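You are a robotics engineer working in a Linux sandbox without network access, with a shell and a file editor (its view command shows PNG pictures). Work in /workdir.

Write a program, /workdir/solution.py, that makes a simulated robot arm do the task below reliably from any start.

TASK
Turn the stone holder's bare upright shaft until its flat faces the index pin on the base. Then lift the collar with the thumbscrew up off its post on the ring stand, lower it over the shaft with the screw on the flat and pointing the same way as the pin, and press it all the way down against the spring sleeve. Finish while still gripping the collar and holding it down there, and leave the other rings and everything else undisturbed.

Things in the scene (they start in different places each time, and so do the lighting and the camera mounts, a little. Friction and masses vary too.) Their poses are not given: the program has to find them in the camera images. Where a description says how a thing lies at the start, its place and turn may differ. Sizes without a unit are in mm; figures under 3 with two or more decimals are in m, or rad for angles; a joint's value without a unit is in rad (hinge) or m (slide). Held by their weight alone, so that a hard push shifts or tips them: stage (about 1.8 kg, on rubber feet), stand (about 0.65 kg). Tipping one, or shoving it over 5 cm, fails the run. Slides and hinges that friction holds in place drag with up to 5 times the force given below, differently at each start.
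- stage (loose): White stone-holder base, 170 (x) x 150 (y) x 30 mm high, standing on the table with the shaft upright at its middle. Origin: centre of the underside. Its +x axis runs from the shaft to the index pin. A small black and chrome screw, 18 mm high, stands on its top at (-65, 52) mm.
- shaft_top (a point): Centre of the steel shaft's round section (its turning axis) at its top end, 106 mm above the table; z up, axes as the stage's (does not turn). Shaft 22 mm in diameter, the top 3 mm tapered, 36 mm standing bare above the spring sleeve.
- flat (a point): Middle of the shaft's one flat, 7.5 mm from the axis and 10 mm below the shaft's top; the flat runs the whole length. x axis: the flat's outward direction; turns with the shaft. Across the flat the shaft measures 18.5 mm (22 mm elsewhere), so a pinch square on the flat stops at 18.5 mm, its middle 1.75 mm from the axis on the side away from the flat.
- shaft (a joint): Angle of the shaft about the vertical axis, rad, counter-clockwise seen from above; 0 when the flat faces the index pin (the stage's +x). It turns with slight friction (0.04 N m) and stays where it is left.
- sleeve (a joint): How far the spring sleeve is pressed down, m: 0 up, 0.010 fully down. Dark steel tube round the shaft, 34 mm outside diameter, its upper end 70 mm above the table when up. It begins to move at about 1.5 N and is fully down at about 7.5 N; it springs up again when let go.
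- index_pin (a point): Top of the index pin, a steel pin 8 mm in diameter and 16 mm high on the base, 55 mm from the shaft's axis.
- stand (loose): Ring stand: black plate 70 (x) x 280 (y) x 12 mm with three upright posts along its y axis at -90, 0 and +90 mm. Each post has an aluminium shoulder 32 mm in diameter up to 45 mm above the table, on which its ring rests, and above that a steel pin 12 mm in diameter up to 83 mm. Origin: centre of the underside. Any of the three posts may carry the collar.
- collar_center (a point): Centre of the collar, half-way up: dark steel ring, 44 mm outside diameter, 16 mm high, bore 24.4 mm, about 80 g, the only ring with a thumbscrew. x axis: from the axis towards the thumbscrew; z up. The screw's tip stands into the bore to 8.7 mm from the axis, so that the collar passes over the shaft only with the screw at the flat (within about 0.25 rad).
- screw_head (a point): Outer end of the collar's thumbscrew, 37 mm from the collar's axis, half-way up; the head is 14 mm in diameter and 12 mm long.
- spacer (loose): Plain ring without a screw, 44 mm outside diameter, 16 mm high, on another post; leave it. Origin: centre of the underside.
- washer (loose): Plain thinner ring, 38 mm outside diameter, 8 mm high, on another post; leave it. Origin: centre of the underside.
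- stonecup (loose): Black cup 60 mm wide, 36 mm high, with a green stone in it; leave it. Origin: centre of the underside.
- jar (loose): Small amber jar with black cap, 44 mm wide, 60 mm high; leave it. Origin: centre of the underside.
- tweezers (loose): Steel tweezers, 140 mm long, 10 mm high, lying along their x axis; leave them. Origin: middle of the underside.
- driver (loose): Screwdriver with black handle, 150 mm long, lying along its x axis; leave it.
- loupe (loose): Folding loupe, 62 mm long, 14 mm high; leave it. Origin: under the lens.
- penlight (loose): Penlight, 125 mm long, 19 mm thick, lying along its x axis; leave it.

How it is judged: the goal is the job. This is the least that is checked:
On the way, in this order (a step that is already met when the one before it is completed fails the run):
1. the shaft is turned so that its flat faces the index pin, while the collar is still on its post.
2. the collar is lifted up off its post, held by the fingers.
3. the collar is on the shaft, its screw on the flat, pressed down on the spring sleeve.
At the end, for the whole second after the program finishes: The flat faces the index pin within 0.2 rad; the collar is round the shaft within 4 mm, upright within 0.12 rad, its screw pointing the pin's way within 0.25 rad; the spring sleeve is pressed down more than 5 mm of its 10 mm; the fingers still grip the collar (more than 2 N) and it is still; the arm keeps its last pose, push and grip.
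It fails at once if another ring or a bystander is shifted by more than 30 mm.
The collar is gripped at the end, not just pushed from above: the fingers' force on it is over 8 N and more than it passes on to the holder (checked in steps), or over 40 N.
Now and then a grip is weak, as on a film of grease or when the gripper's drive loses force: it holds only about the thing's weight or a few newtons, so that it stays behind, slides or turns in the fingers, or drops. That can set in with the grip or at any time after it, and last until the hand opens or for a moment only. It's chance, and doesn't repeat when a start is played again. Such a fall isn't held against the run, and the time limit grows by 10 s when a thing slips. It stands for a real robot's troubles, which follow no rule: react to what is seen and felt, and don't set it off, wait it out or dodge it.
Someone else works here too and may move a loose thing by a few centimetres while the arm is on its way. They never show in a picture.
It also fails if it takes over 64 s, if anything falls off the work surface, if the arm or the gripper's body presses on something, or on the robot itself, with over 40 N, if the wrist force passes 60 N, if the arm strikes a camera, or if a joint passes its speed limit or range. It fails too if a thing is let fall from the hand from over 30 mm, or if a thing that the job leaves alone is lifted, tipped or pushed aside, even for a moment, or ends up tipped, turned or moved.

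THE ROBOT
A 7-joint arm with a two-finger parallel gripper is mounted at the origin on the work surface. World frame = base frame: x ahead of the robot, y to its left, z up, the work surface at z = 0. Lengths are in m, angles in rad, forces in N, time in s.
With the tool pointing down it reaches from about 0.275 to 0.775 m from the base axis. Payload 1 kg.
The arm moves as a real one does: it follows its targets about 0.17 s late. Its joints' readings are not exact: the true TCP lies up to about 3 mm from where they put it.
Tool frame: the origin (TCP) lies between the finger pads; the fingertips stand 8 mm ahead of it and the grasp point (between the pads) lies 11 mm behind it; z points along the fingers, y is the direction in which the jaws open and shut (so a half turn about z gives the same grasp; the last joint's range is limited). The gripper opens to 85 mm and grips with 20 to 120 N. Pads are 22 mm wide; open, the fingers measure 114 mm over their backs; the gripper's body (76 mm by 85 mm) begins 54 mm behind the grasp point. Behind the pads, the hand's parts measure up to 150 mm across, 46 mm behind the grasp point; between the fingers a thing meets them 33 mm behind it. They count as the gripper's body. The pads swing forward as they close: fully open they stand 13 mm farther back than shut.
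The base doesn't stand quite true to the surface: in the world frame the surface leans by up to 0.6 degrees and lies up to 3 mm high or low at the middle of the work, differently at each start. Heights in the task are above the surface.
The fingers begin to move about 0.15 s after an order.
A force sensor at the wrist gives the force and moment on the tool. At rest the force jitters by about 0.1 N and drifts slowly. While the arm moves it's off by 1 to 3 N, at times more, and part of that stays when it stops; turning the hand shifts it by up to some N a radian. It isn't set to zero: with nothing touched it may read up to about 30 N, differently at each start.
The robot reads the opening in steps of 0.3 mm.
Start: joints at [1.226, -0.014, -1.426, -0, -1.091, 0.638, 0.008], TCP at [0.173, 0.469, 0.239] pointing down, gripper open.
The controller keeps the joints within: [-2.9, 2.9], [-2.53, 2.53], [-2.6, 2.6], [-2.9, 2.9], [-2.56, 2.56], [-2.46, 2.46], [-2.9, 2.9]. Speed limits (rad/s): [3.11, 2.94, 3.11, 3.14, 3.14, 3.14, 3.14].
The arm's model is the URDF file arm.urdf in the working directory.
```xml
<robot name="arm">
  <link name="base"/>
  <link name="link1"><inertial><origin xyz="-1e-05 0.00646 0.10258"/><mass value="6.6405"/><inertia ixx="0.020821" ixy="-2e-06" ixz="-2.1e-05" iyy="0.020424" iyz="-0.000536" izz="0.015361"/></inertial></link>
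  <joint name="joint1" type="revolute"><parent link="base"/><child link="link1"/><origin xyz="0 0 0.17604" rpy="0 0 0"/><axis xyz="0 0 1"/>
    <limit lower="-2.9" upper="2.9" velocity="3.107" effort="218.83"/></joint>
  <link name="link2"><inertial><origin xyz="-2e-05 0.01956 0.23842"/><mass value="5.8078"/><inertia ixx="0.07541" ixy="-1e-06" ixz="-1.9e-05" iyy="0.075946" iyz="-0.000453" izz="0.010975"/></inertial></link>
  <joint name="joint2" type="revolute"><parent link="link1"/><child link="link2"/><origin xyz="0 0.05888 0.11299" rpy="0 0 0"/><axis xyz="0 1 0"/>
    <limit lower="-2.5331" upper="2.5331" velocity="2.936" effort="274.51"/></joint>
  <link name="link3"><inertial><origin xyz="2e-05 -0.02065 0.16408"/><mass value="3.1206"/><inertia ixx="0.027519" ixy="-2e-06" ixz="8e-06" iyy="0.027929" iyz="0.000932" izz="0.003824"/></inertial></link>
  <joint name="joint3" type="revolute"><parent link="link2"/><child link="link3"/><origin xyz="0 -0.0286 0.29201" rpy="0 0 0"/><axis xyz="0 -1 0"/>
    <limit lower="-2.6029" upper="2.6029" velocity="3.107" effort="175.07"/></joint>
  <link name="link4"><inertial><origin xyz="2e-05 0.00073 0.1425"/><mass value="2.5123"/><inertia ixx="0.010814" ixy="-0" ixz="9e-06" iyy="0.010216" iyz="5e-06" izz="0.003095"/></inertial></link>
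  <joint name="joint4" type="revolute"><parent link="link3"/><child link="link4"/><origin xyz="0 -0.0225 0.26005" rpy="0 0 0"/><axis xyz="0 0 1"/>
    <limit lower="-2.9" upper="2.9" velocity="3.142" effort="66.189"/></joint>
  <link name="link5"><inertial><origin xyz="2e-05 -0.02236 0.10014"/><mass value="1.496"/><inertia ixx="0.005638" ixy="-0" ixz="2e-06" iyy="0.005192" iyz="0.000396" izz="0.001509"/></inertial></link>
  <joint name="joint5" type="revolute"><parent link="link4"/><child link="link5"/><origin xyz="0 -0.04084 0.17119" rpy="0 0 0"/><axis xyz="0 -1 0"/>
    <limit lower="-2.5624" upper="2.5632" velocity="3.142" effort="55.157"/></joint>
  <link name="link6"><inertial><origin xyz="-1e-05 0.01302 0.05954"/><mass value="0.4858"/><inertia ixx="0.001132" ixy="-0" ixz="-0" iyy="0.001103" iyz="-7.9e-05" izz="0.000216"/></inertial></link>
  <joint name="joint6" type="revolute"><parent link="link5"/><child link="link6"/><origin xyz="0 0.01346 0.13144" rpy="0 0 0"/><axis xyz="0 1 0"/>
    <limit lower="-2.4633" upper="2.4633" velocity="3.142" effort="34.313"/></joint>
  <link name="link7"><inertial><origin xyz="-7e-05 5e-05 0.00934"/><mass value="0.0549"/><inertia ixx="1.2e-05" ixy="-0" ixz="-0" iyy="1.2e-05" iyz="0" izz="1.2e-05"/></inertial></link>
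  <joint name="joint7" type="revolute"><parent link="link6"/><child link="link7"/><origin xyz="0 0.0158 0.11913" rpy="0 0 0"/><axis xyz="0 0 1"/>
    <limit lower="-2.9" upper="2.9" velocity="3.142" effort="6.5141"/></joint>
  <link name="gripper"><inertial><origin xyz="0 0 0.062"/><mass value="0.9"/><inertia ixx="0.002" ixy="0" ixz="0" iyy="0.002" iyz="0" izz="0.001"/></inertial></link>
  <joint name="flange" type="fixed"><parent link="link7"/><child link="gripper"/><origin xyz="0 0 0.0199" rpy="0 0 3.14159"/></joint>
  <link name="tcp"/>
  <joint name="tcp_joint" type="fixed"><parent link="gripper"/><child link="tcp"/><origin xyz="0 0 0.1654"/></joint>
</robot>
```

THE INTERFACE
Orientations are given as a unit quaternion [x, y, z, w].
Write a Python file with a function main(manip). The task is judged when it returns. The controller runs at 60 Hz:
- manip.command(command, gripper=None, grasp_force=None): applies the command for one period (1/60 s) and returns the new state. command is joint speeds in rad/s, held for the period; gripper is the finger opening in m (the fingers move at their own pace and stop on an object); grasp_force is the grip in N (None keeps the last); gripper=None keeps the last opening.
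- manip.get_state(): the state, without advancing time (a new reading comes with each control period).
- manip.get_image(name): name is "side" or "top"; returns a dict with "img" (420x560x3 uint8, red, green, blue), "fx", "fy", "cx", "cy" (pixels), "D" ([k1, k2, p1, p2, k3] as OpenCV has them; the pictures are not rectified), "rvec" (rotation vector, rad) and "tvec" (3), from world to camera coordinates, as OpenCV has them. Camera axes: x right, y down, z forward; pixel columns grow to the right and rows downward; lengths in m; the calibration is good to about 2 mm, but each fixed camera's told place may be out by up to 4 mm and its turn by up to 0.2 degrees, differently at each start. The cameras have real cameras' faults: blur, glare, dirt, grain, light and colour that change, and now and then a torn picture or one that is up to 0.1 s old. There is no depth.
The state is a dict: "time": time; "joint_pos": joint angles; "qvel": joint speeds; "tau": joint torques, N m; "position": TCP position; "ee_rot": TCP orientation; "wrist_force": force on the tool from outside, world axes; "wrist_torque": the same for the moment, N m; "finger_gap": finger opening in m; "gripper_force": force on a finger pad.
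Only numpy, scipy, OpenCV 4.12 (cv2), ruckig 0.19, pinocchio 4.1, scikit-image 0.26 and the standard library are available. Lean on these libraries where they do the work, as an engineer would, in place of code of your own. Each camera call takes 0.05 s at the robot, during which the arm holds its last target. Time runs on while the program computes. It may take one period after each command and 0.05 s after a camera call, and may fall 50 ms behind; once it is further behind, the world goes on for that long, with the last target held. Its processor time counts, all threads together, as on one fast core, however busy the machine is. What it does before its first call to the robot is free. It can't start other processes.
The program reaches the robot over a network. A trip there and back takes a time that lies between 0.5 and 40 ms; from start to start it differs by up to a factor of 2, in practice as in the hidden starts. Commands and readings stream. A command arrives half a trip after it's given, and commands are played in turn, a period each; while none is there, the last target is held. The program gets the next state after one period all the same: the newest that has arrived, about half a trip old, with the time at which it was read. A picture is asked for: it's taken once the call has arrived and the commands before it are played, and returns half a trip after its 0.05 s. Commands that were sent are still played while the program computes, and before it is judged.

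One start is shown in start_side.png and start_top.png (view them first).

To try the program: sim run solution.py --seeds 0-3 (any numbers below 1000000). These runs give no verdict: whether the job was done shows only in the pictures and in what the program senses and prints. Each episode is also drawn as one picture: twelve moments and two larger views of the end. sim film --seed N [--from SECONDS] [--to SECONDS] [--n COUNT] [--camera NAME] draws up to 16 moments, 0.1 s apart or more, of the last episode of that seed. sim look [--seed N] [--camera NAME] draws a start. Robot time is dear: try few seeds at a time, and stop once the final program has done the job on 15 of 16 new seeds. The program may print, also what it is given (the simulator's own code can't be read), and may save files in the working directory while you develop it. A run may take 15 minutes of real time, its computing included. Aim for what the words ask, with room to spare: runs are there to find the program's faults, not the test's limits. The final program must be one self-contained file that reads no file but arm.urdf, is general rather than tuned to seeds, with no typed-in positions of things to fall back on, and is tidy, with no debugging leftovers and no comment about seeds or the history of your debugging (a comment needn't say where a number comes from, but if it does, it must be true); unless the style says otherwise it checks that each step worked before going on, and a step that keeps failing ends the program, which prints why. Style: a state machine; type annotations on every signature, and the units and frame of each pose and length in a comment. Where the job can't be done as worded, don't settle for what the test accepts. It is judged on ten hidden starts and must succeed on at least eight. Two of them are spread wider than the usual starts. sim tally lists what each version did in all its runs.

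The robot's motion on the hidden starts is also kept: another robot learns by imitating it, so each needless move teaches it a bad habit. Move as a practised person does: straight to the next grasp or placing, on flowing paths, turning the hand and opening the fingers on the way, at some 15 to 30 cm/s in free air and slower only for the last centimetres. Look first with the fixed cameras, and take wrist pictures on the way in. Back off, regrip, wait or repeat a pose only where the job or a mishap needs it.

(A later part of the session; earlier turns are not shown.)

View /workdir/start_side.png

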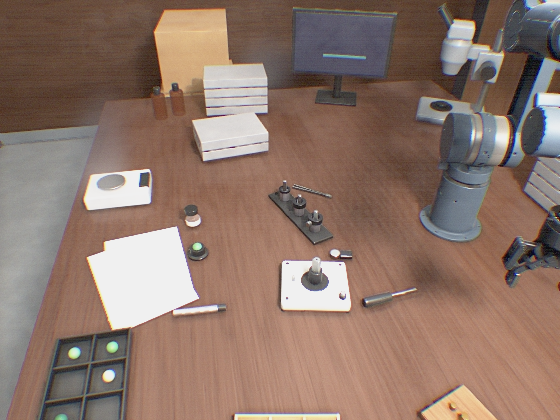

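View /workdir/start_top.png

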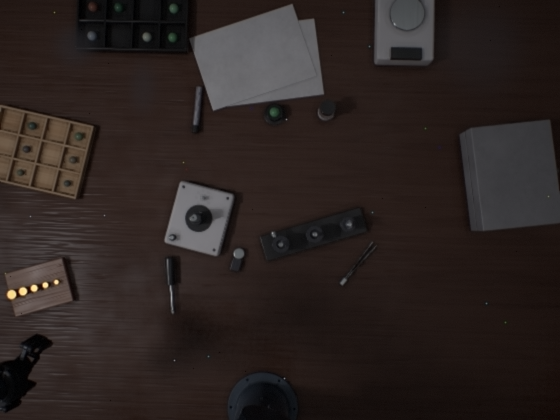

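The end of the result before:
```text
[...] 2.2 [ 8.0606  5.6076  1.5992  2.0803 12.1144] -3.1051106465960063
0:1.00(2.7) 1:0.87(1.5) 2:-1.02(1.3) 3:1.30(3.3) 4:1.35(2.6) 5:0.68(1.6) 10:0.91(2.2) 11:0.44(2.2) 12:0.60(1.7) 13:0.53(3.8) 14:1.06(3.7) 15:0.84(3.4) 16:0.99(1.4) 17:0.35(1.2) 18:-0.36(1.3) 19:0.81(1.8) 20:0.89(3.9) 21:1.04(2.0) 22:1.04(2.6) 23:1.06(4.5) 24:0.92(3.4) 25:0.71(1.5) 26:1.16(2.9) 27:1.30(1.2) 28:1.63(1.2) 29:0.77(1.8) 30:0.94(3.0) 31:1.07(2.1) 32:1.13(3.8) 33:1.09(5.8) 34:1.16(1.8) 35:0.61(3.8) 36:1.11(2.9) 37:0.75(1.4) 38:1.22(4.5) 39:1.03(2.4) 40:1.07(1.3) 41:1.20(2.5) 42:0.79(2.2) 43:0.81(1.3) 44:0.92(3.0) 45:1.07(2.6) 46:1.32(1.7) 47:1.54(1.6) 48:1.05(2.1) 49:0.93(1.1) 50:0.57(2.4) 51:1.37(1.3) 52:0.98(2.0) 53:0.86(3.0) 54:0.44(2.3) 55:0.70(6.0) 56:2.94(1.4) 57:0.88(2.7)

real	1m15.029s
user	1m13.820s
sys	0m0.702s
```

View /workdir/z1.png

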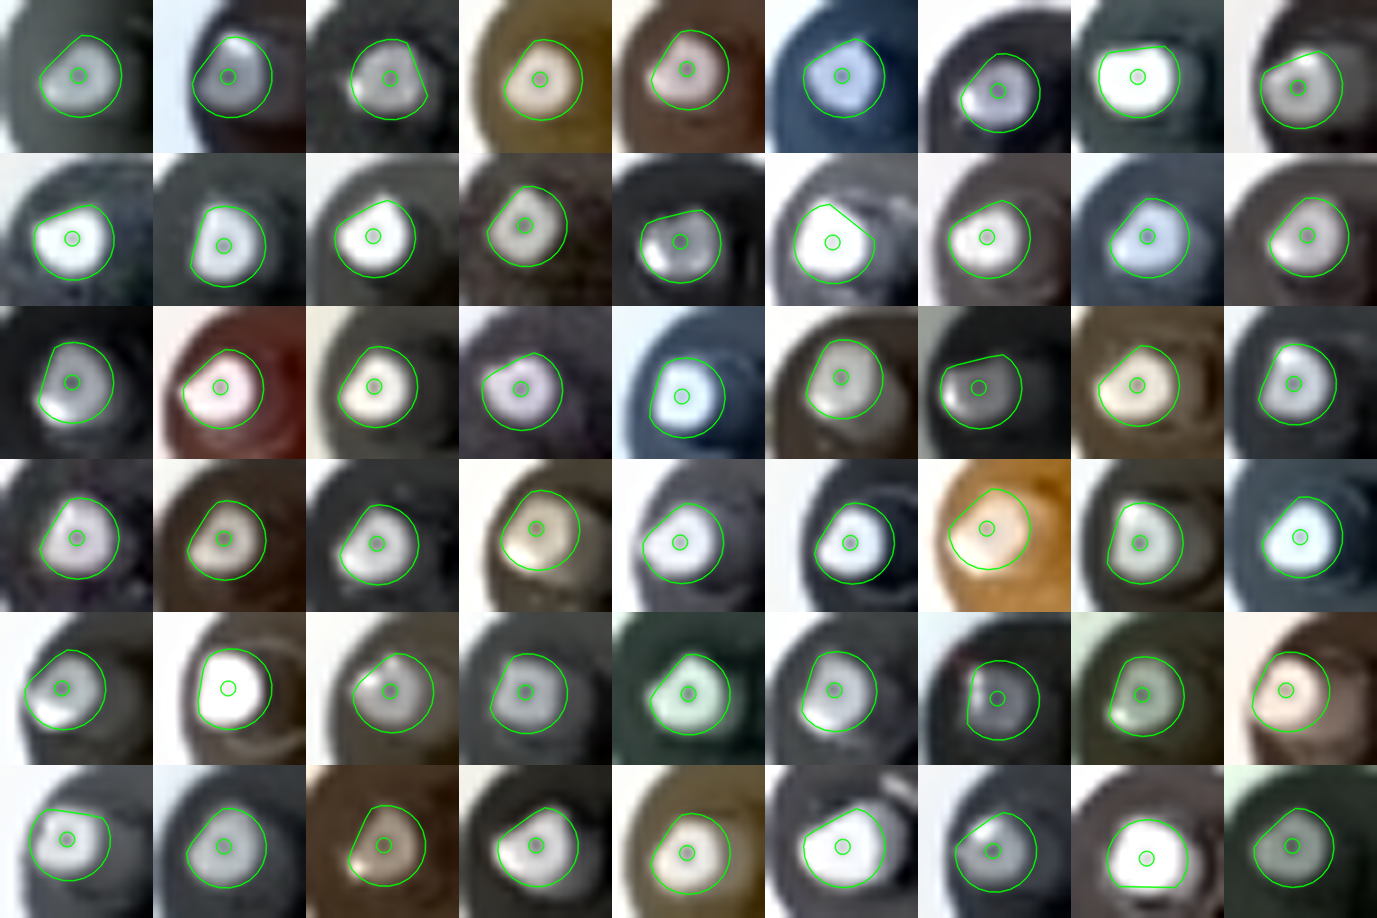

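```bash
cd /workdir; python - <<'E'
s=open('dev/vis.py').read()
s=s[:s.index('def find_flat')]
s=s.replace("from scipy.spatial.transform import Rotation\n","from scipy.ndimage import gaussian_filter1d\n").replace("dataclass, field, replace","dataclass, replace").replace("from collections.abc","from collections import Counter, deque\nfrom collections.abc")
s='''"""Turns the stone holder's shaft to its index pin, then threads the thumbscrew collar on and holds it down.

Units are m, rad, N and s. "World" is the robot's base frame. A planar pose is (x, y, yaw) in the world.
A hand pose is (x, y, z, yaw) of the TCP in the world with the tool pointing down; yaw is the heading
of the tool's x axis, so the jaws close at right angles to it.
"""
'''+s
s+='''FLAT_STEP = 2 * np.pi / 240
FLAT_YAWS = FLAT_STEP * np.arange(240)  # directions in which the flat may face, rad, world


def flat_evidence(view: View, stage: Array) -> Array:
    """Likelihood of each of FLAT_YAWS, from the D shape of the shaft's end seen from above.
    Lengths in here are mm on the level of that end, from its centre hole along the world's axes."""
    grey, cell = view.image.mean(2), 0.00025
    plan = view.plan(grey, stage[:2] - 80 * cell, SHAFT_Z, cell, (161, 161))
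    pits = cv2.morphologyEx(plan, cv2.MORPH_BLACKHAT, cv2.getStructuringElement(cv2.MORPH_ELLIPSE, (37, 37)))
    hole = stage[:2] + cell * (np.array(cv2.minMaxLoc(cv2.GaussianBlur(pits, (0, 0), 5)[66:95, 66:95])[3]) - 14)
    middle, *units = view.project(level(hole + 0.001 * np.array([[0, 0], [1, 0], [0, 1]]), SHAFT_Z))
    pixels = np.round(middle).astype(int) + np.mgrid[-7:8, -7:8].reshape(2, -1).T
    spots = (pixels - middle) @ np.linalg.inv(units - middle)
    near = np.hypot(*spots.T) < 12.5
    spots, seen = spots[near], grey[pixels[near, 1], pixels[near, 0]].astype(float)
    grid = np.mgrid[-17:17.1:0.7, -17:17.1:0.7].reshape(2, -1).T
    blur = np.exp(-np.square(grid[:, None] - spots).sum(2) / (2 * 1.7 ** 2))
    blur /= blur.sum(0)
    yaws, lean = FLAT_YAWS[::4], (view.eye[:2] - hole) / (view.eye[2] - SHAFT_Z)

    def section(radius: float, flat: float, depth: float = 0.0) -> Array:
        at = grid - lean * depth
        return np.clip(0.5 + np.minimum(radius - np.hypot(*at.T), flat - heading(yaws).T @ at.T) / 0.7, 0, 1)

    end, body = section(8.6, 5.9), section(11, 7.5)
    taper, bearing = body - end, np.arctan2(grid[:, 1], grid[:, 0])
    wall = np.max([section(11, 7.5, depth) for depth in (0, 12, 24, 35)], 0) - body
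    base = (1 - section(33, 33, 69)) * (1 - body)
    layers = [np.ones_like(end), end, taper, wall, taper * np.cos(bearing), taper * np.sin(bearing),
              base, section(2.1, 2.1)]
    fixed = np.dstack([*(layer @ blur for layer in layers), np.tile(0.004 * spots, (len(yaws), 1, 1))])
    # The taper is expected half as bright as the end, the wall dimmer, and the other layers faint.
    expected = np.diag([0, 0, 0.32, 0.32, 0.22, 0.22, 0.03, 0.03, 0.03, 0.03, 0.03])
    expected[2:4, 1] = -0.16, -0.05
    brightest = np.arctan2(*spots[np.argmax(seen * (np.hypot(*spots.T) > 6))][::-1])
    error = np.full(len(yaws), np.inf)
    for glint in brightest + np.linspace(-0.3, 0.3, 5):
        design = np.dstack([fixed, (taper * np.exp(6.5 * (np.cos(bearing - glint) - 1))) @ blur])
        pull = seen @ design
        levels = np.linalg.solve(design.transpose(0, 2, 1) @ design + expected.T @ expected, pull[..., None])
        error = np.minimum(error, seen @ seen - (levels[..., 0] * pull).sum(1))
    return np.interp(FLAT_YAWS, yaws, (error.min() / error) ** 5, period=2 * np.pi)


class Failure(Exception):
    """A step cannot be done; the message says why."""


class Thing:
    """A loose body, placed by the top camera and then followed by the side camera, which sees under the hand."""

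    def __init__(self, name: str, body: list[Face], rough: Array, top: View, side: View) -> None:
        self.name, self.body, self.first_view = name, body, side
        self.pose, quality = fit_body(top, body, rough)  # planar pose, as the top camera has it
        self.first_pose, self.quality = fit_body(side, body, self.pose)  # as the side camera has it
        self.side_error = self.first_pose - self.pose
        if min(quality, self.quality) < 0.25 or np.hypot(*self.side_error[:2]) > 0.025:
            raise Failure(f"the {name} was not found in the pictures")

    def follow(self, side: View, noise: float) -> bool:
        """Updates the pose if the body has moved by more than `noise` m. False if it cannot be made out."""
        pose, quality = fit_body(side, self.body, self.pose + self.side_error, 3)
        if quality > 0.7 * self.quality and self._distance(pose) < noise:
            return True
        rough = self.first_pose + [*self._shift(side), 0]
        for turn in (0.0, -0.15, 0.15):
            pose, quality = max((pose, quality), fit_body(side, self.body, rough + [0, 0, turn]), key=lambda f: f[1])
            if quality > 0.9 * self.quality:
                break
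        if quality < 0.65 * self.quality:
            return False
        if self._distance(pose) > noise:
            self.pose = pose - self.side_error
        return True

    def _distance(self, side_pose: Array) -> float:
        """About how far (m) the body's parts lie from where they were, if the side camera has it at `side_pose`."""
        return float(np.linalg.norm((side_pose - self.side_error - self.pose) * [1, 1, 0.06]))

    def _shift(self, side: View) -> Array:
        """Rough shift (x, y; m, world) of the body since the first picture, by template matching."""
        patch, reach = Patch(self.first_view, extent(placed(self.body, self.first_pose)), 3), 45
        (left, top), (rows, columns) = patch.corner, patch.shape
        padded = cv2.copyMakeBorder(side.image, reach, reach, reach, reach, cv2.BORDER_REPLICATE)
        mask = np.zeros(patch.shape, np.uint8)
        mask.flat[patch.used] = 1
        score = cv2.matchTemplate(padded[top:top + rows + 2 * reach, left:left + columns + 2 * reach],
                                  self.first_view.image[top:top + rows, left:left + columns], cv2.TM_CCOEFF_NORMED,
                                  mask=mask & side.clear[top:top + rows, left:left + columns])
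        middle, *units = side.project(level(self.first_pose[:2] + 0.02 * np.array([[0, 0], [1, 0], [0, 1]]), STAGE_Z))
        return 0.02 * (np.array(cv2.minMaxLoc(score)[3]) - reach) @ np.linalg.inv(units - middle)


def shaft_width(skew: Array) -> Array:
    """Width (m) of the shaft between jaws that are `skew` rad from square on its flat or its back."""
    off_square = np.arccos(np.abs(np.cos(skew)))
    return SHAFT_RADIUS * (1 + np.cos(np.maximum(np.arccos(FLAT_OFFSET / SHAFT_RADIUS) - off_square, 0)))


class ShaftBelief:
    """What is known of the shaft: the odds of each of FLAT_YAWS and, for each, a Kalman estimate of
    where the arm finds the axis relative to where the top camera shows it (x, y; m, world)."""

    def __init__(self, odds: Array, offset: Array) -> None:
        self.odds = odds / odds.sum()
        self.offsets, self.covariance = np.tile(offset, (len(odds), 1)), 0.003 ** 2 * np.eye(2)

    @property
    def best(self) -> int:
        """Index of the likeliest direction."""
        return int(gaussian_filter1d(self.odds, 0.06 / FLAT_STEP, mode="wrap").argmax())

    @property
    def flat(self) -> float:
        """The flat's likeliest direction, rad, world."""
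        return wrap(FLAT_YAWS[self.best])

    @property
    def offset(self) -> Array:
        """What to add to a place seen from above to reach it with the arm (x, y; m, world)."""
        return self.offsets[self.best]

    def chance(self, yaw: float, tolerance: float) -> float:
        """Probability that the flat faces `yaw` (rad, world) within `tolerance` rad."""
        return float(self.odds[np.abs(wrap(FLAT_YAWS - yaw)) < tolerance].sum())

    def pinched(self, hand: Array, width: float, twist: float) -> None:
        """Takes in a pinch: the hand's planar pose with its place counted from the stage's middle, the
        width between the pads (m), and the moment (N m, about z) that tries to square the jaws."""
        jaws = hand[2] + np.pi / 2
        skew = FLAT_YAWS - jaws
        widths = shaft_width(skew)
        self._weigh(np.exp(-0.5 * ((min(width, widths.max()) - widths) / 0.0003) ** 2) + 1e-5)
        self._weigh(1 + 0.8 * np.tanh(twist / 0.05) * np.tanh(5 * np.sin(2 * skew)))
        self.covariance += 0.0003 ** 2 * np.eye(2)
        self._measure(heading(jaws), heading(jaws) @ hand[:2] + np.sign(np.cos(skew)) * (SHAFT_RADIUS - widths / 2))

    def carried(self, start: Array, end: Array) -> None:
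        """Takes in a turn without slip between two planar hand poses, counted from the stage's middle."""
        before, after = heading(start[2]), heading(end[2])
        self._measure(after - before, after @ end[:2] - before @ start[:2])
        self.rotate(end[2] - start[2], 0.02)

    def rotate(self, angle: float, doubt: float) -> None:
        """The shaft has turned by `angle`, give or take `doubt` (rad)."""
        cells = round(angle / FLAT_STEP)
        self.odds = gaussian_filter1d(np.roll(self.odds, cells), doubt / FLAT_STEP, mode="wrap")
        self.offsets = np.roll(self.offsets, cells, 0)

    def _weigh(self, likelihood: Array) -> None:
        self.odds = self.odds * likelihood / (self.odds @ likelihood)

    def _measure(self, direction: Array, value: Array | float) -> None:
        """Kalman update with direction . offset = value (m)."""
        variance = direction @ self.covariance @ direction + 0.0005 ** 2
        surprise, gain = value - self.offsets @ direction, self.covariance @ direction / variance
        self.offsets += np.outer(surprise, gain)
        self.covariance -= np.outer(gain, gain) * variance
        self._weigh((1 + surprise ** 2 / variance / 6) ** -3.5)


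PERIOD = 1 / 60  # s
TRAVEL_SPEED, NEAR_SPEED = 0.25, 0.12  # m/s along each axis
PAD_GIVE = 3.3e-5  # m by which the finger gap reads short per N of grip


class Robot:
    """The arm, hand and cameras, with the tool always pointing down."""

    def __init__(self, manip: Any) -> None:
        self.manip = manip
        self.model = pin.buildModelFromUrdf("arm.urdf")
        self.data, self.tcp = self.model.createData(), self.model.getFrameId("tcp")
        self.planner, self.leg, self.point = Ruckig(4, PERIOD), InputParameter(4), OutputParameter(4)
        self.leg.synchronization = Synchronization.Phase
        self.leg.max_acceleration, self.leg.max_jerk = [0.9, 0.9, 0.9, 6.0], [8.0, 8.0, 8.0, 50.0]
        self.state = manip.get_state()
        self.joints = np.array(self.state["joint_pos"])  # as commanded, rad
        pin.framesForwardKinematics(self.model, self.data, self.joints)
        tcp = self.data.oMf[self.tcp]
        self.target = np.array([*tcp.translation, pin.rpy.matrixToRpy(tcp.rotation)[2]])  # commanded hand pose
        self.opening, self.grip = 0.085, 20.0  # as commanded; m, N
        self.readings: deque[Array] = deque(maxlen=8)
        self.zero = np.zeros(6)

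    @property
    def position(self) -> Array:
        """The TCP as the joints read, m, world."""
        return np.array(self.state["position"])

    @property
    def wrench(self) -> Array:
        """Force (N) and moment (N m) on the tool since the last tare, world axes."""
        return np.mean(list(self.readings)[-3:], 0) - self.zero

    @property
    def width(self) -> float:
        """Width (m) of what is between the pads."""
        return self.state["finger_gap"] + PAD_GIVE * self.state["gripper_force"]

    def tare(self) -> None:
        """Takes the latest wrist readings as zero."""
        self.zero = np.mean(self.readings, 0)

    def step(self, target: Array) -> None:
        """Commands the hand pose `target` for one period."""
        joints, turn = self.joints.copy(), pin.rpy.rpyToMatrix(np.pi, 0.0, target[3])
        freedom = np.diag([1, 1, 1, 1e-3, 1, 1, 1])  # the forearm's roll is not needed
        for _ in range(2):
            jacobian = pin.computeFrameJacobian(self.model, self.data, joints, self.tcp, pin.LOCAL_WORLD_ALIGNED)
            tcp = self.data.oMf[self.tcp]
            error = np.r_[target[:3] - tcp.translation, pin.log3(turn @ tcp.rotation.T)]
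            joints += freedom @ jacobian.T @ np.linalg.solve(jacobian @ freedom @ jacobian.T + 1e-7 * np.eye(6), error)
        speeds = (joints - self.joints) / PERIOD
        if np.any(np.abs(joints) > self.model.upperPositionLimit - 0.03) or np.abs(speeds).max() > 2.8:
            raise Failure("the hand cannot reach its target")
        self.state = self.manip.command(speeds, self.opening, self.grip)
        self.joints, self.target = joints, np.array(target)
        self.readings.append(np.r_[self.state["wrist_force"], self.state["wrist_torque"]])

    def drive(self, velocity: Array) -> None:
        """Moves the hand's target for one period at (x, y, z in m/s, yaw in rad/s; world)."""
        self.step(self.target + PERIOD * np.asarray(velocity))

    def hold(self, seconds: float) -> None:
        """Keeps the hand's target."""
        for _ in range(round(seconds / PERIOD)):
            self.step(self.target)

    def move(self, goal: Array, speed: float = TRAVEL_SPEED, blend: float = 0.0, guard: float = np.inf) -> bool:
        """Moves towards the hand pose `goal`, handing over to the next move `blend` m short of it.
        Stops and returns False if the wrist force passes `guard` N."""
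        self.leg.current_position, self.leg.target_position = self.target, goal
        self.leg.max_velocity = [speed, speed, speed, 1.6]
        while True:
            result = self.planner.update(self.leg, self.point)
            self.point.pass_to_input(self.leg)
            self.step(np.array(self.point.new_position))
            if np.linalg.norm(self.wrench[:3]) > guard:
                self.leg.current_velocity = self.leg.current_acceleration = [0.0] * 4
                return False
            if result != Result.Working or np.linalg.norm(self.target[:3] - goal[:3]) < blend:
                return True

    def rise(self, z: float, speed: float = TRAVEL_SPEED, blend: float = 0.0, guard: float = np.inf) -> bool:
        """Moves straight to the height z (m, world), as `move` does."""
        return self.move(np.array([*self.target[:2], z, self.target[3]]), speed, blend, guard)

    def give(self, slack: float, relax: float = 0.0) -> Array:
        """Velocity (m/s, world) that yields to the wrist force beyond `slack` N. With `relax` (1/s) the
        target also drifts to where the hand is, so that the servos do not wind up against a held thing."""
        force = self.wrench[:3]
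        push = force - np.clip(force, -slack, slack)
        return np.clip(push * [0.0012, 0.0012, 0.0005], -0.02, 0.02) + relax * (self.position - self.target[:3])

    def release(self, opening: float) -> None:
        """Opens the fingers to `opening` m and waits until they have let go."""
        free = min(self.width + 0.006, opening - 0.001)
        self.opening = opening
        for _ in range(60):
            if self.state["finger_gap"] > free:
                return
            self.step(self.target)
        raise Failure("the fingers do not open")

    def grasp_yaw(self, place: Array, yaw: float, then: float = 0.0) -> float:
        """The half turn of `yaw` nearest the hand's that the last joint allows at `place` (x, y; m, world),
        also after turning on by `then` (all rad)."""
        options = yaw + np.pi * np.arange(-3, 4)
        twist = options - np.arctan2(place[1], place[0])
        excess = np.maximum(np.maximum(abs(twist), abs(twist + then)) - 2.7, 0)
        return float(options[np.argmin(abs(options - self.target[3]) + 100 * excess)])

    def look(self, camera: str, frames: int = 1) -> View:
        """The median of some pictures from one camera, with the arm masked out."""
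        shots = [self.manip.get_image(camera) for _ in range(frames)]
        shot = shots[0]
        image = np.sort([s["img"] for s in shots], 0)[frames // 2] if frames > 1 else shot["img"]
        view = View(image.astype(np.float32),
                    np.array([[shot["fx"], 0, shot["cx"]], [0, shot["fy"], shot["cy"]], [0, 0, 1]]),
                    *(np.array(shot[key], float) for key in ("D", "rvec", "tvec")),
                    np.ones(image.shape[:2], np.uint8))
        for block in self._blocks():
            cv2.fillConvexPoly(view.clear, cv2.convexHull(view.project(block).clip(-999, 1999).astype(np.int32)), 0)
        return view

    def _blocks(self) -> list[Array]:
        """Corners (m, world) of boxes that enclose the fingers, the hand and the links."""
        pin.framesForwardKinematics(self.model, self.data, np.array(self.state["joint_pos"]))
        tcp, cube = self.data.oMf[self.tcp], np.mgrid[-1:2:2, -1:2:2, -1:2:2].reshape(3, -1).T
        pad = self.state["finger_gap"] / 2
        hand = [cube * [0.012, 0.008, 0.022] + [0, side * (pad + 0.008), -0.015] for side in (-1, 1)]
        hand += [cube * [0.02, 0.07, 0.03] + [0, 0, -0.07], cube * [0.04, 0.04, 0.11] + [0, 0, -0.19]]
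        joints = [frame.translation for frame in self.data.oMi][:7]
        return ([block @ tcp.rotation.T + tcp.translation for block in hand]
                + [np.vstack([a + 0.07 * cube, b + 0.07 * cube]) for a, b in zip(joints, joints[1:])])


class State(Enum):
    SURVEY = auto()
    REACH_SHAFT = auto()
    PINCH_SHAFT = auto()
    TURN_SHAFT = auto()
    REGRIP_SHAFT = auto()
    REACH_COLLAR = auto()
    GRASP_COLLAR = auto()
    CARRY_COLLAR = auto()
    THREAD_COLLAR = auto()
    PRESS_COLLAR = auto()
    FIND_COLLAR = auto()
    DONE = auto()


# Heights of the TCP, m, world.
CLEAR_Z = 0.135  # the fingertips, or a held collar, pass over everything
PINCH_Z = 0.088  # on the bare shaft, clear of the sleeve
GRASP_RISE = 0.010  # above the collar's underside: when it is fully down, the shaft's end stays clear of the palm
SHAFT_GRIP, COLLAR_GRIP = 25.0, 60.0  # N
SHAFT_OPENING, COLLAR_OPENING = 0.042, 0.066  # m
MAX_VISITS = 6  # of any one state


class Job:
    """The state machine. Each state is a method that returns the next state."""

    def __init__(self, robot: Robot) -> None:
        self.robot = robot
        self.stage: Thing
        self.stand: Thing
        self.shaft: ShaftBelief
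        self.collar = np.zeros(3)  # planar pose where it rests, as the top camera has it
        self.collar_z = SHOULDER_Z  # its underside there, m
        self.in_hand = np.zeros(3)  # its planar pose relative to the hand's, once gripped

    def run(self) -> None:
        """Steps through the states until the job is done."""
        state, visits = State.SURVEY, Counter()
        while state is not State.DONE:
            visits[state] += 1
            if visits[state] > MAX_VISITS:
                raise Failure(f"{state.name} did not lead on in {MAX_VISITS} tries")
            state = getattr(self, state.name.lower())()

    @property
    def axis(self) -> Array:
        """Where the arm finds the shaft's axis (x, y; m, world)."""
        return self.stage.pose[:2] + self.shaft.offset

    def survey(self) -> State:
        """Finds the stage, the flat, the stand and the collar before the arm is in the way."""
        top, side = self.robot.look("top", 3), self.robot.look("side", 3)
        self.stage = Thing("stage", STAGE, pin_side(top, search_stage(top)), top, side)
        self.stand = Thing("stand", STAND, search_stand(top), top, side)
        views = [top, side.shifted(self.stand.side_error[:2])]
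        rough, shine = search_screw(views, posts(self.stand.pose), SHOULDER_Z)
        self.collar = fit_collar(views, self.stand.pose, rough)
        short_turn = np.exp(1.5 * np.cos(FLAT_YAWS - self.stage.pose[2]))
        odds = gaussian_filter1d(flat_evidence(top, self.stage.pose), 0.12 / FLAT_STEP, mode="wrap") + 0.002
        # Both cameras are a little out: start between them, nearer the top one along the side one's line of sight.
        self.shaft = ShaftBelief(odds * np.minimum(short_turn, 1), self.stage.side_error[:2] * [0.45, 0.25])
        return State.REACH_SHAFT

    def check(self, thing: Thing, noise: float) -> View:
        """Looks from the side whether a thing has moved by more than `noise` m, and returns that view."""
        for frames in (1, 3, 3):
            view = self.robot.look("side", frames)
            if thing.follow(view, noise):
                return view.shifted(thing.side_error[:2])
        raise Failure(f"the {thing.name} can no longer be made out")

    def pinch_pose(self, z: float) -> Array:
        """Hand pose at height z (m) for a pinch square on the flat."""
        flat = self.shaft.flat
        place = self.axis - (SHAFT_RADIUS - FLAT_OFFSET) / 2 * heading(flat)
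        return np.array([*place, z, self.robot.grasp_yaw(place, flat + np.pi / 2, wrap(self.stage.pose[2] - flat))])

    def approach(self, goal: Callable[[float], Array], look: Callable[[], Any]) -> None:
        """Travels to above `goal` (height -> hand pose) and looks, again if the goal has been moved."""
        for _ in range(MAX_VISITS):
            self.robot.move(goal(CLEAR_Z))
            look()
            if np.linalg.norm(goal(CLEAR_Z)[:2] - self.robot.target[:2]) < 0.005:
                return
        raise Failure("the goal keeps moving")

    def descend(self, goal: Array) -> bool:
        """Lowers the open hand to the hand pose `goal`; goes back up and returns False if it meets anything."""
        self.robot.tare()
        if self.robot.move(goal, NEAR_SPEED, guard=10.0):
            return True
        print("The open hand met something on its way down.")
        self.robot.rise(CLEAR_Z)
        return False

    def reach_shaft(self) -> State:
        self.robot.opening, self.robot.grip = SHAFT_OPENING, SHAFT_GRIP
        self.approach(self.pinch_pose, lambda: self.check(self.stage, 0.001))
        return State.PINCH_SHAFT if self.descend(self.pinch_pose(PINCH_Z)) else State.REACH_SHAFT

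    def hand_on_stage(self) -> Array:
        """The hand's planar pose, its place counted from the stage's middle as seen (m, world axes)."""
        return np.array([*(self.robot.position[:2] - self.stage.pose[:2]), self.robot.target[3]])

    def settle(self) -> None:
        """Yields to the gripped shaft until it no longer pushes the hand sideways."""
        for tick in range(40):
            self.robot.drive([*self.robot.give(0.7, 3.0), 0])
            if tick >= 6 and np.hypot(*self.robot.wrench[:2]) < 4.0:
                break

    def pinch_shaft(self) -> State:
        """Closes on the shaft, centring the hand on it, and learns from the pinch how the flat lies."""
        robot = self.robot
        robot.opening = min(robot.opening, 0.036)
        robot.hold(0.2)
        robot.tare()
        jaws, shift = heading(robot.target[3] + np.pi / 2), None
        for _ in range(120):
            robot.opening = max(robot.opening - 0.022 * PERIOD, 0.012)
            push = robot.wrench[:2] @ jaws
            if shift is None and robot.state["gripper_force"] > 0.3 and abs(push) > 0.8:
                shift = np.sign(push) * max(robot.width - 0.0195, 0) / 2  # one pad touches first
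            speed = np.clip((shift or 0.0) / PERIOD, -0.03, 0.03)
            robot.drive([*(speed * jaws), 0, 0])
            shift = shift and shift - speed * PERIOD
            if robot.state["gripper_force"] > 0.7 * SHAFT_GRIP:
                break
        robot.opening = 0.0
        self.settle()
        if not 0.0172 < robot.width < 0.0235:
            print("The pinch missed the shaft.")
            robot.release(SHAFT_OPENING)
            robot.rise(CLEAR_Z)
            return State.REACH_SHAFT
        self.shaft.pinched(self.hand_on_stage(), robot.width, robot.wrench[5])
        on_flat = robot.width < 0.0215 and self.shaft.chance(self.shaft.flat, 0.6) > 0.7
        return State.TURN_SHAFT if on_flat else State.REGRIP_SHAFT

    def turn_shaft(self) -> State:
        """Turns the flat to the pin. A pinch that keeps its width has not slipped."""
        robot, start, width = self.robot, self.hand_on_stage(), self.robot.width
        angle = wrap(self.stage.pose[2] - self.shaft.flat)
        lever, rate, done = robot.position[:2] - self.axis, 0.0, 0.0
        if abs(angle) > 0.04:
            while done < abs(angle):
                ease = np.clip(1.4 - np.hypot(*robot.wrench[:2]) / 10, 0.25, 1)
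                rate = min(rate + 5 * PERIOD, 1.1 * ease, np.sqrt(8 * (abs(angle) - done)) + 0.02)
                done += rate * PERIOD
                spin = np.sign(angle) * rate
                orbit = spin * turned(lever, np.sign(angle) * done + np.pi / 2)
                lag = 3.0 * 0.19 * orbit  # `give` would take the arm's lag behind the orbit for a push
                robot.drive([*(robot.give(0.7, 3.0) + [*(orbit + lag), 0]), spin])
            self.settle()
            self.settle()
            self.check(self.stage, 0.0007)
            if abs(robot.width - width) < 0.0007:
                self.shaft.carried(start, self.hand_on_stage())
            else:
                print("The shaft slipped in the fingers.")
                self.shaft.rotate(0.85 * angle, 0.1 + 0.2 * abs(angle))
                self.shaft.pinched(self.hand_on_stage(), robot.width, 0.0)
        if self.shaft.chance(self.stage.pose[2], 0.13) < 0.9:
            return State.REGRIP_SHAFT
        robot.release(COLLAR_OPENING)
        robot.rise(CLEAR_Z + 0.005, blend=0.012)
        return State.REACH_COLLAR

    def regrip_shaft(self) -> State:
        """Squares the jaws to where the flat is now believed to be."""
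        self.robot.release(0.032)
        self.robot.move(self.pinch_pose(PINCH_Z), NEAR_SPEED)
        self.shaft.rotate(0.0, 0.04)
        return State.PINCH_SHAFT

    def grasp_pose(self, z: float) -> Array:
        """Hand pose at height z (m) for gripping the collar, its screw between the fingers."""
        place = self.collar[:2] + self.shaft.offset
        swing = np.arctan2(self.axis[1], self.axis[0]) - np.arctan2(place[1], place[0])
        then = wrap(self.stage.pose[2] - self.collar[2]) - swing
        return np.array([*place, z, self.robot.grasp_yaw(place, self.collar[2], then)])

    def check_stand(self) -> None:
        """Follows the collar if its stand has been moved."""
        was = self.stand.pose
        view = self.check(self.stand, 0.002)
        now = self.stand.pose
        if not np.array_equal(now, was):
            turn = now[2] - was[2]
            carried = np.array([*(now[:2] + turned(self.collar[:2] - was[:2], turn)), self.collar[2] + turn])
            self.collar = fit_collar([view], now, carried)

    def reach_collar(self) -> State:
        self.robot.opening, self.robot.grip = COLLAR_OPENING, COLLAR_GRIP
        self.approach(self.grasp_pose, self.check_stand)
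        return State.GRASP_COLLAR if self.descend(self.grasp_pose(self.collar_z + GRASP_RISE)) else State.REACH_COLLAR

    @property
    def holding(self) -> bool:
        """Whether the fingers are closed on something as wide as the collar."""
        return abs(self.robot.width - 2 * COLLAR_RADIUS) < 0.003

    def grasp_collar(self) -> State:
        robot = self.robot
        robot.opening = 0.054
        for _ in range(60):
            robot.opening = max(robot.opening - 0.04 * PERIOD, 0.03)
            robot.step(robot.target)
            if robot.state["gripper_force"] > 0.7 * COLLAR_GRIP:
                break
        robot.opening = 0.03
        if not self.holding:
            print("The fingers did not close on the collar.")
            return State.FIND_COLLAR
        yaw = robot.target[3]
        along = (self.collar[:2] + self.shaft.offset - robot.position[:2]) @ heading(yaw)
        self.in_hand = np.array([along, 0.0, wrap(self.collar[2] - yaw)])
        return State.CARRY_COLLAR

    def thread_pose(self, z: float) -> Array:
        """Hand pose at height z (m) that centres the held collar on the shaft, its screw towards the pin."""
        bearing = np.arctan2(self.axis[1], self.axis[0])
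        yaw = bearing + wrap(self.stage.pose[2] - self.in_hand[2] - bearing)
        return np.array([*(self.axis - turned(self.in_hand[:2], yaw)), z, yaw])

    def carry_collar(self) -> State:
        robot = self.robot
        robot.tare()
        robot.rise(CLEAR_Z, NEAR_SPEED, blend=0.02)
        if not self.holding:
            print("The collar slipped out of the fingers.")
            return State.FIND_COLLAR
        self.approach(self.thread_pose, lambda: self.check(self.stage, 0.001))
        return State.THREAD_COLLAR

    def lower(self, z: float, speed: Callable[[float], float], force: float) -> bool:
        """Lowers the held collar, yielding sideways, at `speed` (m/s for a height) until the TCP is at
        height z (m). Returns False earlier if something pushes back with `force` N."""
        robot, sink = self.robot, 0.0
        while robot.position[2] > z:
            if robot.wrench[2] > force or not self.holding:
                return False
            sink = min(sink + 0.6 * PERIOD, speed(robot.target[2]))
            robot.drive([*robot.give(2.5)[:2], -sink, 0])
        return True

    def thread_collar(self) -> State:
        robot, rim = self.robot, SHAFT_Z + GRASP_RISE
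        robot.move(self.thread_pose(rim + 0.007), NEAR_SPEED)
        robot.hold(0.2)
        robot.tare()
        if self.lower(rim - 0.012, lambda z: 0.02, 7.0):
            return State.PRESS_COLLAR
        robot.hold(0.4)
        raise Failure("blocked")

    def press_collar(self) -> State:
        robot, seat = self.robot, SLEEVE_Z - SLEEVE_TRAVEL + GRASP_RISE
        self.lower(seat - 0.008, lambda z: np.interp(z, [seat + 0.004, seat + 0.02], [0.012, 0.05]), 11.0)
        robot.hold(0.5)
        robot.look("side", 3)
        return State.DONE

    def find_collar(self) -> State:
        self.robot.look("side", 3)
        raise Failure("lost")


def main(manip: Any) -> None:
    """Does the job, or prints why it could not be done."""
    try:
        Job(Robot(manip)).run()
        print("Done: the collar is held down on the shaft.")
    except Failure as failure:
        print(f"Stopped: {failure}.")
'''
a=s.index('def fit_body');b=s.index('CELL = 0.004')
s=s[:a]+'''def fit_body(view: View, body: list[Face], start: Array, rounds: int = 10) -> tuple[Array, float]:
    """Planar pose of a rigid body near `start`, and how much of the picture's contrast it explains."""
    patch = Patch(view, extent(placed(body, start)), 5)
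    if patch.share < 0.25:
        return start, 0.0
    pose = fit([patch], lambda p: placed(body, p), start, (0.001, 0.001, 0.012), (0.05, 0.05, 0.5), rounds)
    return pose, patch.explained


'''+s[b:]
s=s.replace("return 1 - np.abs(self.misfit).sum() / np.abs(self.seen - self.seen.mean(0)).sum()","""left, whole = (np.linalg.norm(colours @ self.whiten, axis=1).sum()
                       for colours in (self.misfit, self.seen - self.seen.mean(0)))
        return 1 - left / whole""")
open('solution.py','w').write(s)
E
cat > dev/wrap.py <<'E'


_main = main
def main(manip):
    import pickle, traceback
    np.set_printoptions(precision=2, suppress=True, linewidth=200)
    L, P, J = [], [], {}
    class M:
        def get_state(s): return manip.get_state()
        def command(s, c, g=None, f=None):
            st = manip.command(c, g, f); r = J['j'].robot
            L.append((J['tag'], np.r_[st['time'], r.target, st['position'], np.r_[st['wrist_force'], st['wrist_torque']] - r.zero, st['finger_gap'], st['gripper_force'], g]))
            return st
        def get_image(s, n):
            im = manip.get_image(n); j = J['j']
            P.append((J['tag'], n, im, j.robot.state, dict(target=j.robot.target, offset=j.shaft.offset.copy(), stage=j.stage.pose, se=j.stage.side_error, in_hand=j.in_hand.copy(), collar=j.collar.copy(), stand=j.stand.pose, sde=j.stand.side_error) if hasattr(j, 'shaft') else None)); return im
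    def hook(name):
        f = getattr(Job, name)
        def g(self):
            J['j'] = self; J['tag'] = name; n = len(L); nxt = f(self); r = self.robot
            F = np.array([x[8:11] for _, x in L[n:]] or [np.zeros(3)]); x = ''
            if hasattr(self, 'shaft'):
                if 'shaft' in name or name == 'survey': x = f'flat {wrap(self.shaft.flat-self.stage.pose[2]):.2f} p {self.shaft.chance(self.shaft.flat,.13):.2f} back {self.shaft.chance(self.shaft.flat+np.pi,1):.3f} off {self.shaft.offset*1e3} Tz {r.wrench[5] if L else 0:.3f} stage {self.stage.pose*[1e3,1e3,1]}'
                else: x = f'z {r.position[2]*1e3:.1f} Fz {r.wrench[2]:.1f} in_hand {self.in_hand[:3]*[1e3,1e3,1]} collar {self.collar*[1e3,1e3,1]} err {(r.position[:2]-self.thread_pose(0)[:2])*1e3}'
            if name[:5] not in ('reach','grasp','regri'): print(f"{r.state['time']:5.1f} {name:13s} w {r.width*1e3:.1f} Fxy {np.hypot(F[:,0],F[:,1]).max():.0f} Fz {F[:,2].min():.0f}..{F[:,2].max():.0f}", x)
            return nxt
        setattr(Job, name, g)
    for s in State:
        if s.name != 'DONE': hook(s.name.lower())
    try: _main(M())
    except Exception: print(traceback.format_exc())
    key = '%06d' % (abs(P[0][2]['tvec'][0]) * 1e8 % 1e6); print('KEY', key)
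    pickle.dump((L, P), open(f'data/run_{key}.pkl', 'wb'))
E
cat > dev/go.sh <<'E'
#!/bin/bash
cd /workdir; cat solution.py $2 dev/wrap.py > dev/logged.py; sim run dev/logged.py --seeds $1 | tee dev/last.txt | grep -v KEY
awk '/^seed [0-9]+:/{s=$2;sub(":","",s)} /KEY/{system("mv data/run_"$2".pkl data/r"s".pkl")}' dev/last.txt
E
cat > dev/pl.py <<'E'
from common import *
L,_=pickle.load(open(f'data/r{sys.argv[1]}.pkl','rb'));tags=sys.argv[2].split(',');n=int(sys.argv[3]) if len(sys.argv)>3 else 5
L=[(t,r) for t,r in L if any(t.startswith(x) for x in tags)];p0=L[0][1][1:4]*[1,1,0]
for t,r in L[::n]: print(f'{t[:6]:6s}{r[0]:6.2f} c',np.round((r[1:4]-p0)*1e3,1),round(r[4],2),'p',np.round((r[5:8]-p0)*1e3,1),'F',r[8:11].round(1),'T',r[11:14].round(2),'g',round(r[14]*1e3,1),round(r[15],1))
E
chmod +x dev/go.sh; dev/go.sh 0-3
```

```text
seed 0: ran (17.83 s, 0.57 s of it while the program computed)
  peaks (forces smoothed over 0.04 s; joint_speed as a share of its limit): {'wrist_N': 25.97, 'joint_speed': 0.51}
  printed:
      0.0 survey        w 85.3 Fxy 0 Fz 0..0 flat 1.18 p 0.37 back 0.006 off [-2.41 -1.35] Tz 0.000 stage [468.57 146.12  -0.34]
      4.9 pinch_shaft   w 18.8 Fxy 12 Fz -0..24 flat 1.21 p 0.98 back 0.000 off [-4.13 -3.25] Tz 0.115 stage [468.57 146.12  -0.34]
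      8.5 turn_shaft    w 66.0 Fxy 11 Fz -1..15 flat 0.00 p 0.96 back 0.000 off [-4.95 -2.57] Tz -0.043 stage [468.57 146.12  -0.34]
     12.8 carry_collar  w 44.1 Fxy 3 Fz -10..19 z 139.0 Fz -7.5 in_hand [-0.9  0.  -0. ] collar [592.63 -33.42   0.27] err [ 11.15 -10.27]
     14.6 thread_collar w 44.1 Fxy 3 Fz -8..1 z 103.9 Fz 0.2 in_hand [-0.9  0.  -0. ] collar [592.63 -33.42   0.27] err [0.24 0.14]
     16.3 press_collar  w 44.2 Fxy 8 Fz 0..25 z 72.7 Fz 25.1 in_hand [-0.9  0.  -0. ] collar [592.63 -33.42   0.27] err [0.27 0.03]
    Done: the collar is held down on the shaft.
seed 1: ran (20.05 s, 0.87 s of it while the program computed)
  peaks (forces smoothed over 0.04 s; joint_speed as a share of its limit): {'wrist_N': 30.61, 'joint_speed': 0.48}
  printed:
      0.0 survey        w 85.3 Fxy 0 Fz 0..0 flat 0.68 p 0.48 back 0.013 off [ 2.07 -1.26] Tz 0.000 stage [484.97 341.97   0.31]
      4.8 pinch_shaft   w 19.1 Fxy 12 Fz -13..14 flat 0.76 p 0.77 back 0.001 off [ 0.15 -4.22] Tz 0.067 stage [484.97 341.97   0.31]
      5.9 turn_shaft    w 18.9 Fxy 6 Fz -15..-6 flat 0.01 p 0.77 back 0.000 off [ 0.88 -4.63] Tz 0.008 stage [484.52 340.49   0.3 ]
      7.9 pinch_shaft   w 18.6 Fxy 3 Fz -1..1 flat 0.01 p 1.00 back 0.000 off [ 1.59 -5.1 ] Tz 0.072 stage [484.52 340.49   0.3 ]
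      8.6 turn_shaft    w 66.0 Fxy 3 Fz -6..1 flat 0.01 p 1.00 back 0.000 off [ 1.59 -5.1 ] Tz 0.011 stage [484.52 340.49   0.3 ]
     14.9 carry_collar  w 43.9 Fxy 5 Fz -10..23 z 139.0 Fz -7.4 in_hand [-0.96  0.   -0.  ] collar [452.22 -83.31   0.28] err [-1.99 -9.31]
     16.7 thread_collar w 43.9 Fxy 2 Fz -8..0 z 103.7 Fz 0.3 in_hand [-0.96  0.   -0.  ] collar [452.22 -83.31   0.28] err [0.44 0.23]
     18.5 press_collar  w 43.9 Fxy 4 Fz -1..21 z 71.2 Fz 20.9 in_hand [-0.96  0.   -0.  ] collar [452.22 -83.31   0.28] err [1.31 0.81]
    Done: the collar is held down on the shaft.
seed 2: ran (23.37 s, 0.82 s of it while the program computed)
  peaks (forces smoothed over 0.04 s; joint_speed as a share of its limit): {'wrist_N': 26.72, 'joint_speed': 0.56}; upsets: ['stage was moved 19 mm at 2.5 s']
  printed:
      0.0 survey        w 85.3 Fxy 0 Fz 0..0 flat -0.92 p 0.29 back 0.043 off [0.97 0.81] Tz 0.000 stage [523.69 114.14  -0.29]
      5.9 pinch_shaft   w 21.8 Fxy 7 Fz -1..8 flat -1.47 p 0.26 back 0.394 off [0.8  1.24] Tz -0.079 stage [540.13 105.02  -0.29]
      8.2 pinch_shaft   w 21.5 Fxy 11 Fz -1..11 flat 1.15 p 0.58 back 0.181 off [-1.79  0.28] Tz -0.093 stage [540.13 105.02  -0.29]
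     10.1 turn_shaft    w 21.2 Fxy 8 Fz -7..3 flat -0.03 p 0.45 back 0.315 off [-5.72 -0.26] Tz 0.220 stage [540.43 106.73  -0.29]
     12.4 pinch_shaft   w 18.8 Fxy 4 Fz -0..4 flat -0.05 p 0.98 back 0.004 off [-5.83 -0.24] Tz -0.143 stage [540.43 106.73  -0.29]
     13.5 turn_shaft    w 66.0 Fxy 2 Fz -3..1 flat 0.00 p 0.97 back 0.004 off [-5.83 -0.24] Tz -0.002 stage [540.43 106.73  -0.29]
     18.3 carry_collar  w 43.6 Fxy 4 Fz -11..18 z 138.4 Fz -8.9 in_hand [-1.03  0.   -0.  ] collar [ 544.44 -126.31   -0.48] err [ -0.13 -10.2 ]
     20.2 thread_collar w 43.6 Fxy 2 Fz -10..1 z 103.8 Fz 0.3 in_hand [-1.03  0.   -0.  ] collar [ 544.44 -126.31   -0.48] err [ 0.56 -0.24]
     21.8 press_collar  w 43.7 Fxy 6 Fz -0..24 z 73.3 Fz 24.3 in_hand [-1.03  0.   -0.  ] collar [ 544.44 -126.31   -0.48] err [1.11 0.14]
    Done: the collar is held down on the shaft.
seed 3: ran (21.02 s, 0.54 s of it while the program computed)
  peaks (forces smoothed over 0.04 s; joint_speed as a share of its limit): {'wrist_N': 27.78, 'joint_speed': 0.59}; upsets: ['stage was moved 25 mm at 1.8 s']
  printed:
      0.0 survey        w 85.3 Fxy 0 Fz 0..0 flat 1.35 p 0.48 back 0.010 off [0.08 0.81] Tz 0.000 stage [472.8  201.54  -0.25]
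      5.2 pinch_shaft   w 19.6 Fxy 3 Fz -1..7 flat 1.19 p 0.80 back 0.002 off [0.02 0.7 ] Tz -0.088 stage [460.27 223.67  -0.25]
      7.2 turn_shaft    w 19.4 Fxy 10 Fz 6..21 flat 0.01 p 0.80 back 0.004 off [-2.39  1.81] Tz 0.083 stage [460.27 223.67  -0.25]
      9.7 pinch_shaft   w 18.6 Fxy 7 Fz -0..8 flat 0.01 p 1.00 back 0.000 off [-2.36  1.79] Tz -0.097 stage [460.27 223.67  -0.25]
     10.3 turn_shaft    w 66.0 Fxy 6 Fz -1..8 flat 0.01 p 1.00 back 0.000 off [-2.36  1.79] Tz 0.005 stage [460.27 223.67  -0.25]
     15.9 carry_collar  w 43.6 Fxy 5 Fz -11..20 z 137.5 Fz -9.6 in_hand [-1.05  0.   -0.  ] collar [ 551.85 -107.52   -0.21] err [  4.46 -11.87]
     17.7 thread_collar w 43.6 Fxy 4 Fz -10..1 z 103.7 Fz 1.3 in_hand [-1.05  0.   -0.  ] collar [ 551.85 -107.52   -0.21] err [ 0.03 -0.03]
     19.5 press_collar  w 43.7 Fxy 6 Fz 0..26 z 71.7 Fz 25.5 in_hand [-1.05  0.   -0.  ] collar [ 551.85 -107.52   -0.21] err [0.14 0.26]
    Done: the collar is held down on the shaft.
seed 0 drawn, picture: /workdir/pics/film_12_0.png
seed 1 drawn, picture: /workdir/pics/film_12_1.png
seed 2 drawn, picture: /workdir/pics/film_12_2.png
seed 3 drawn, picture: /workdir/pics/film_12_3.png
4 run
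```

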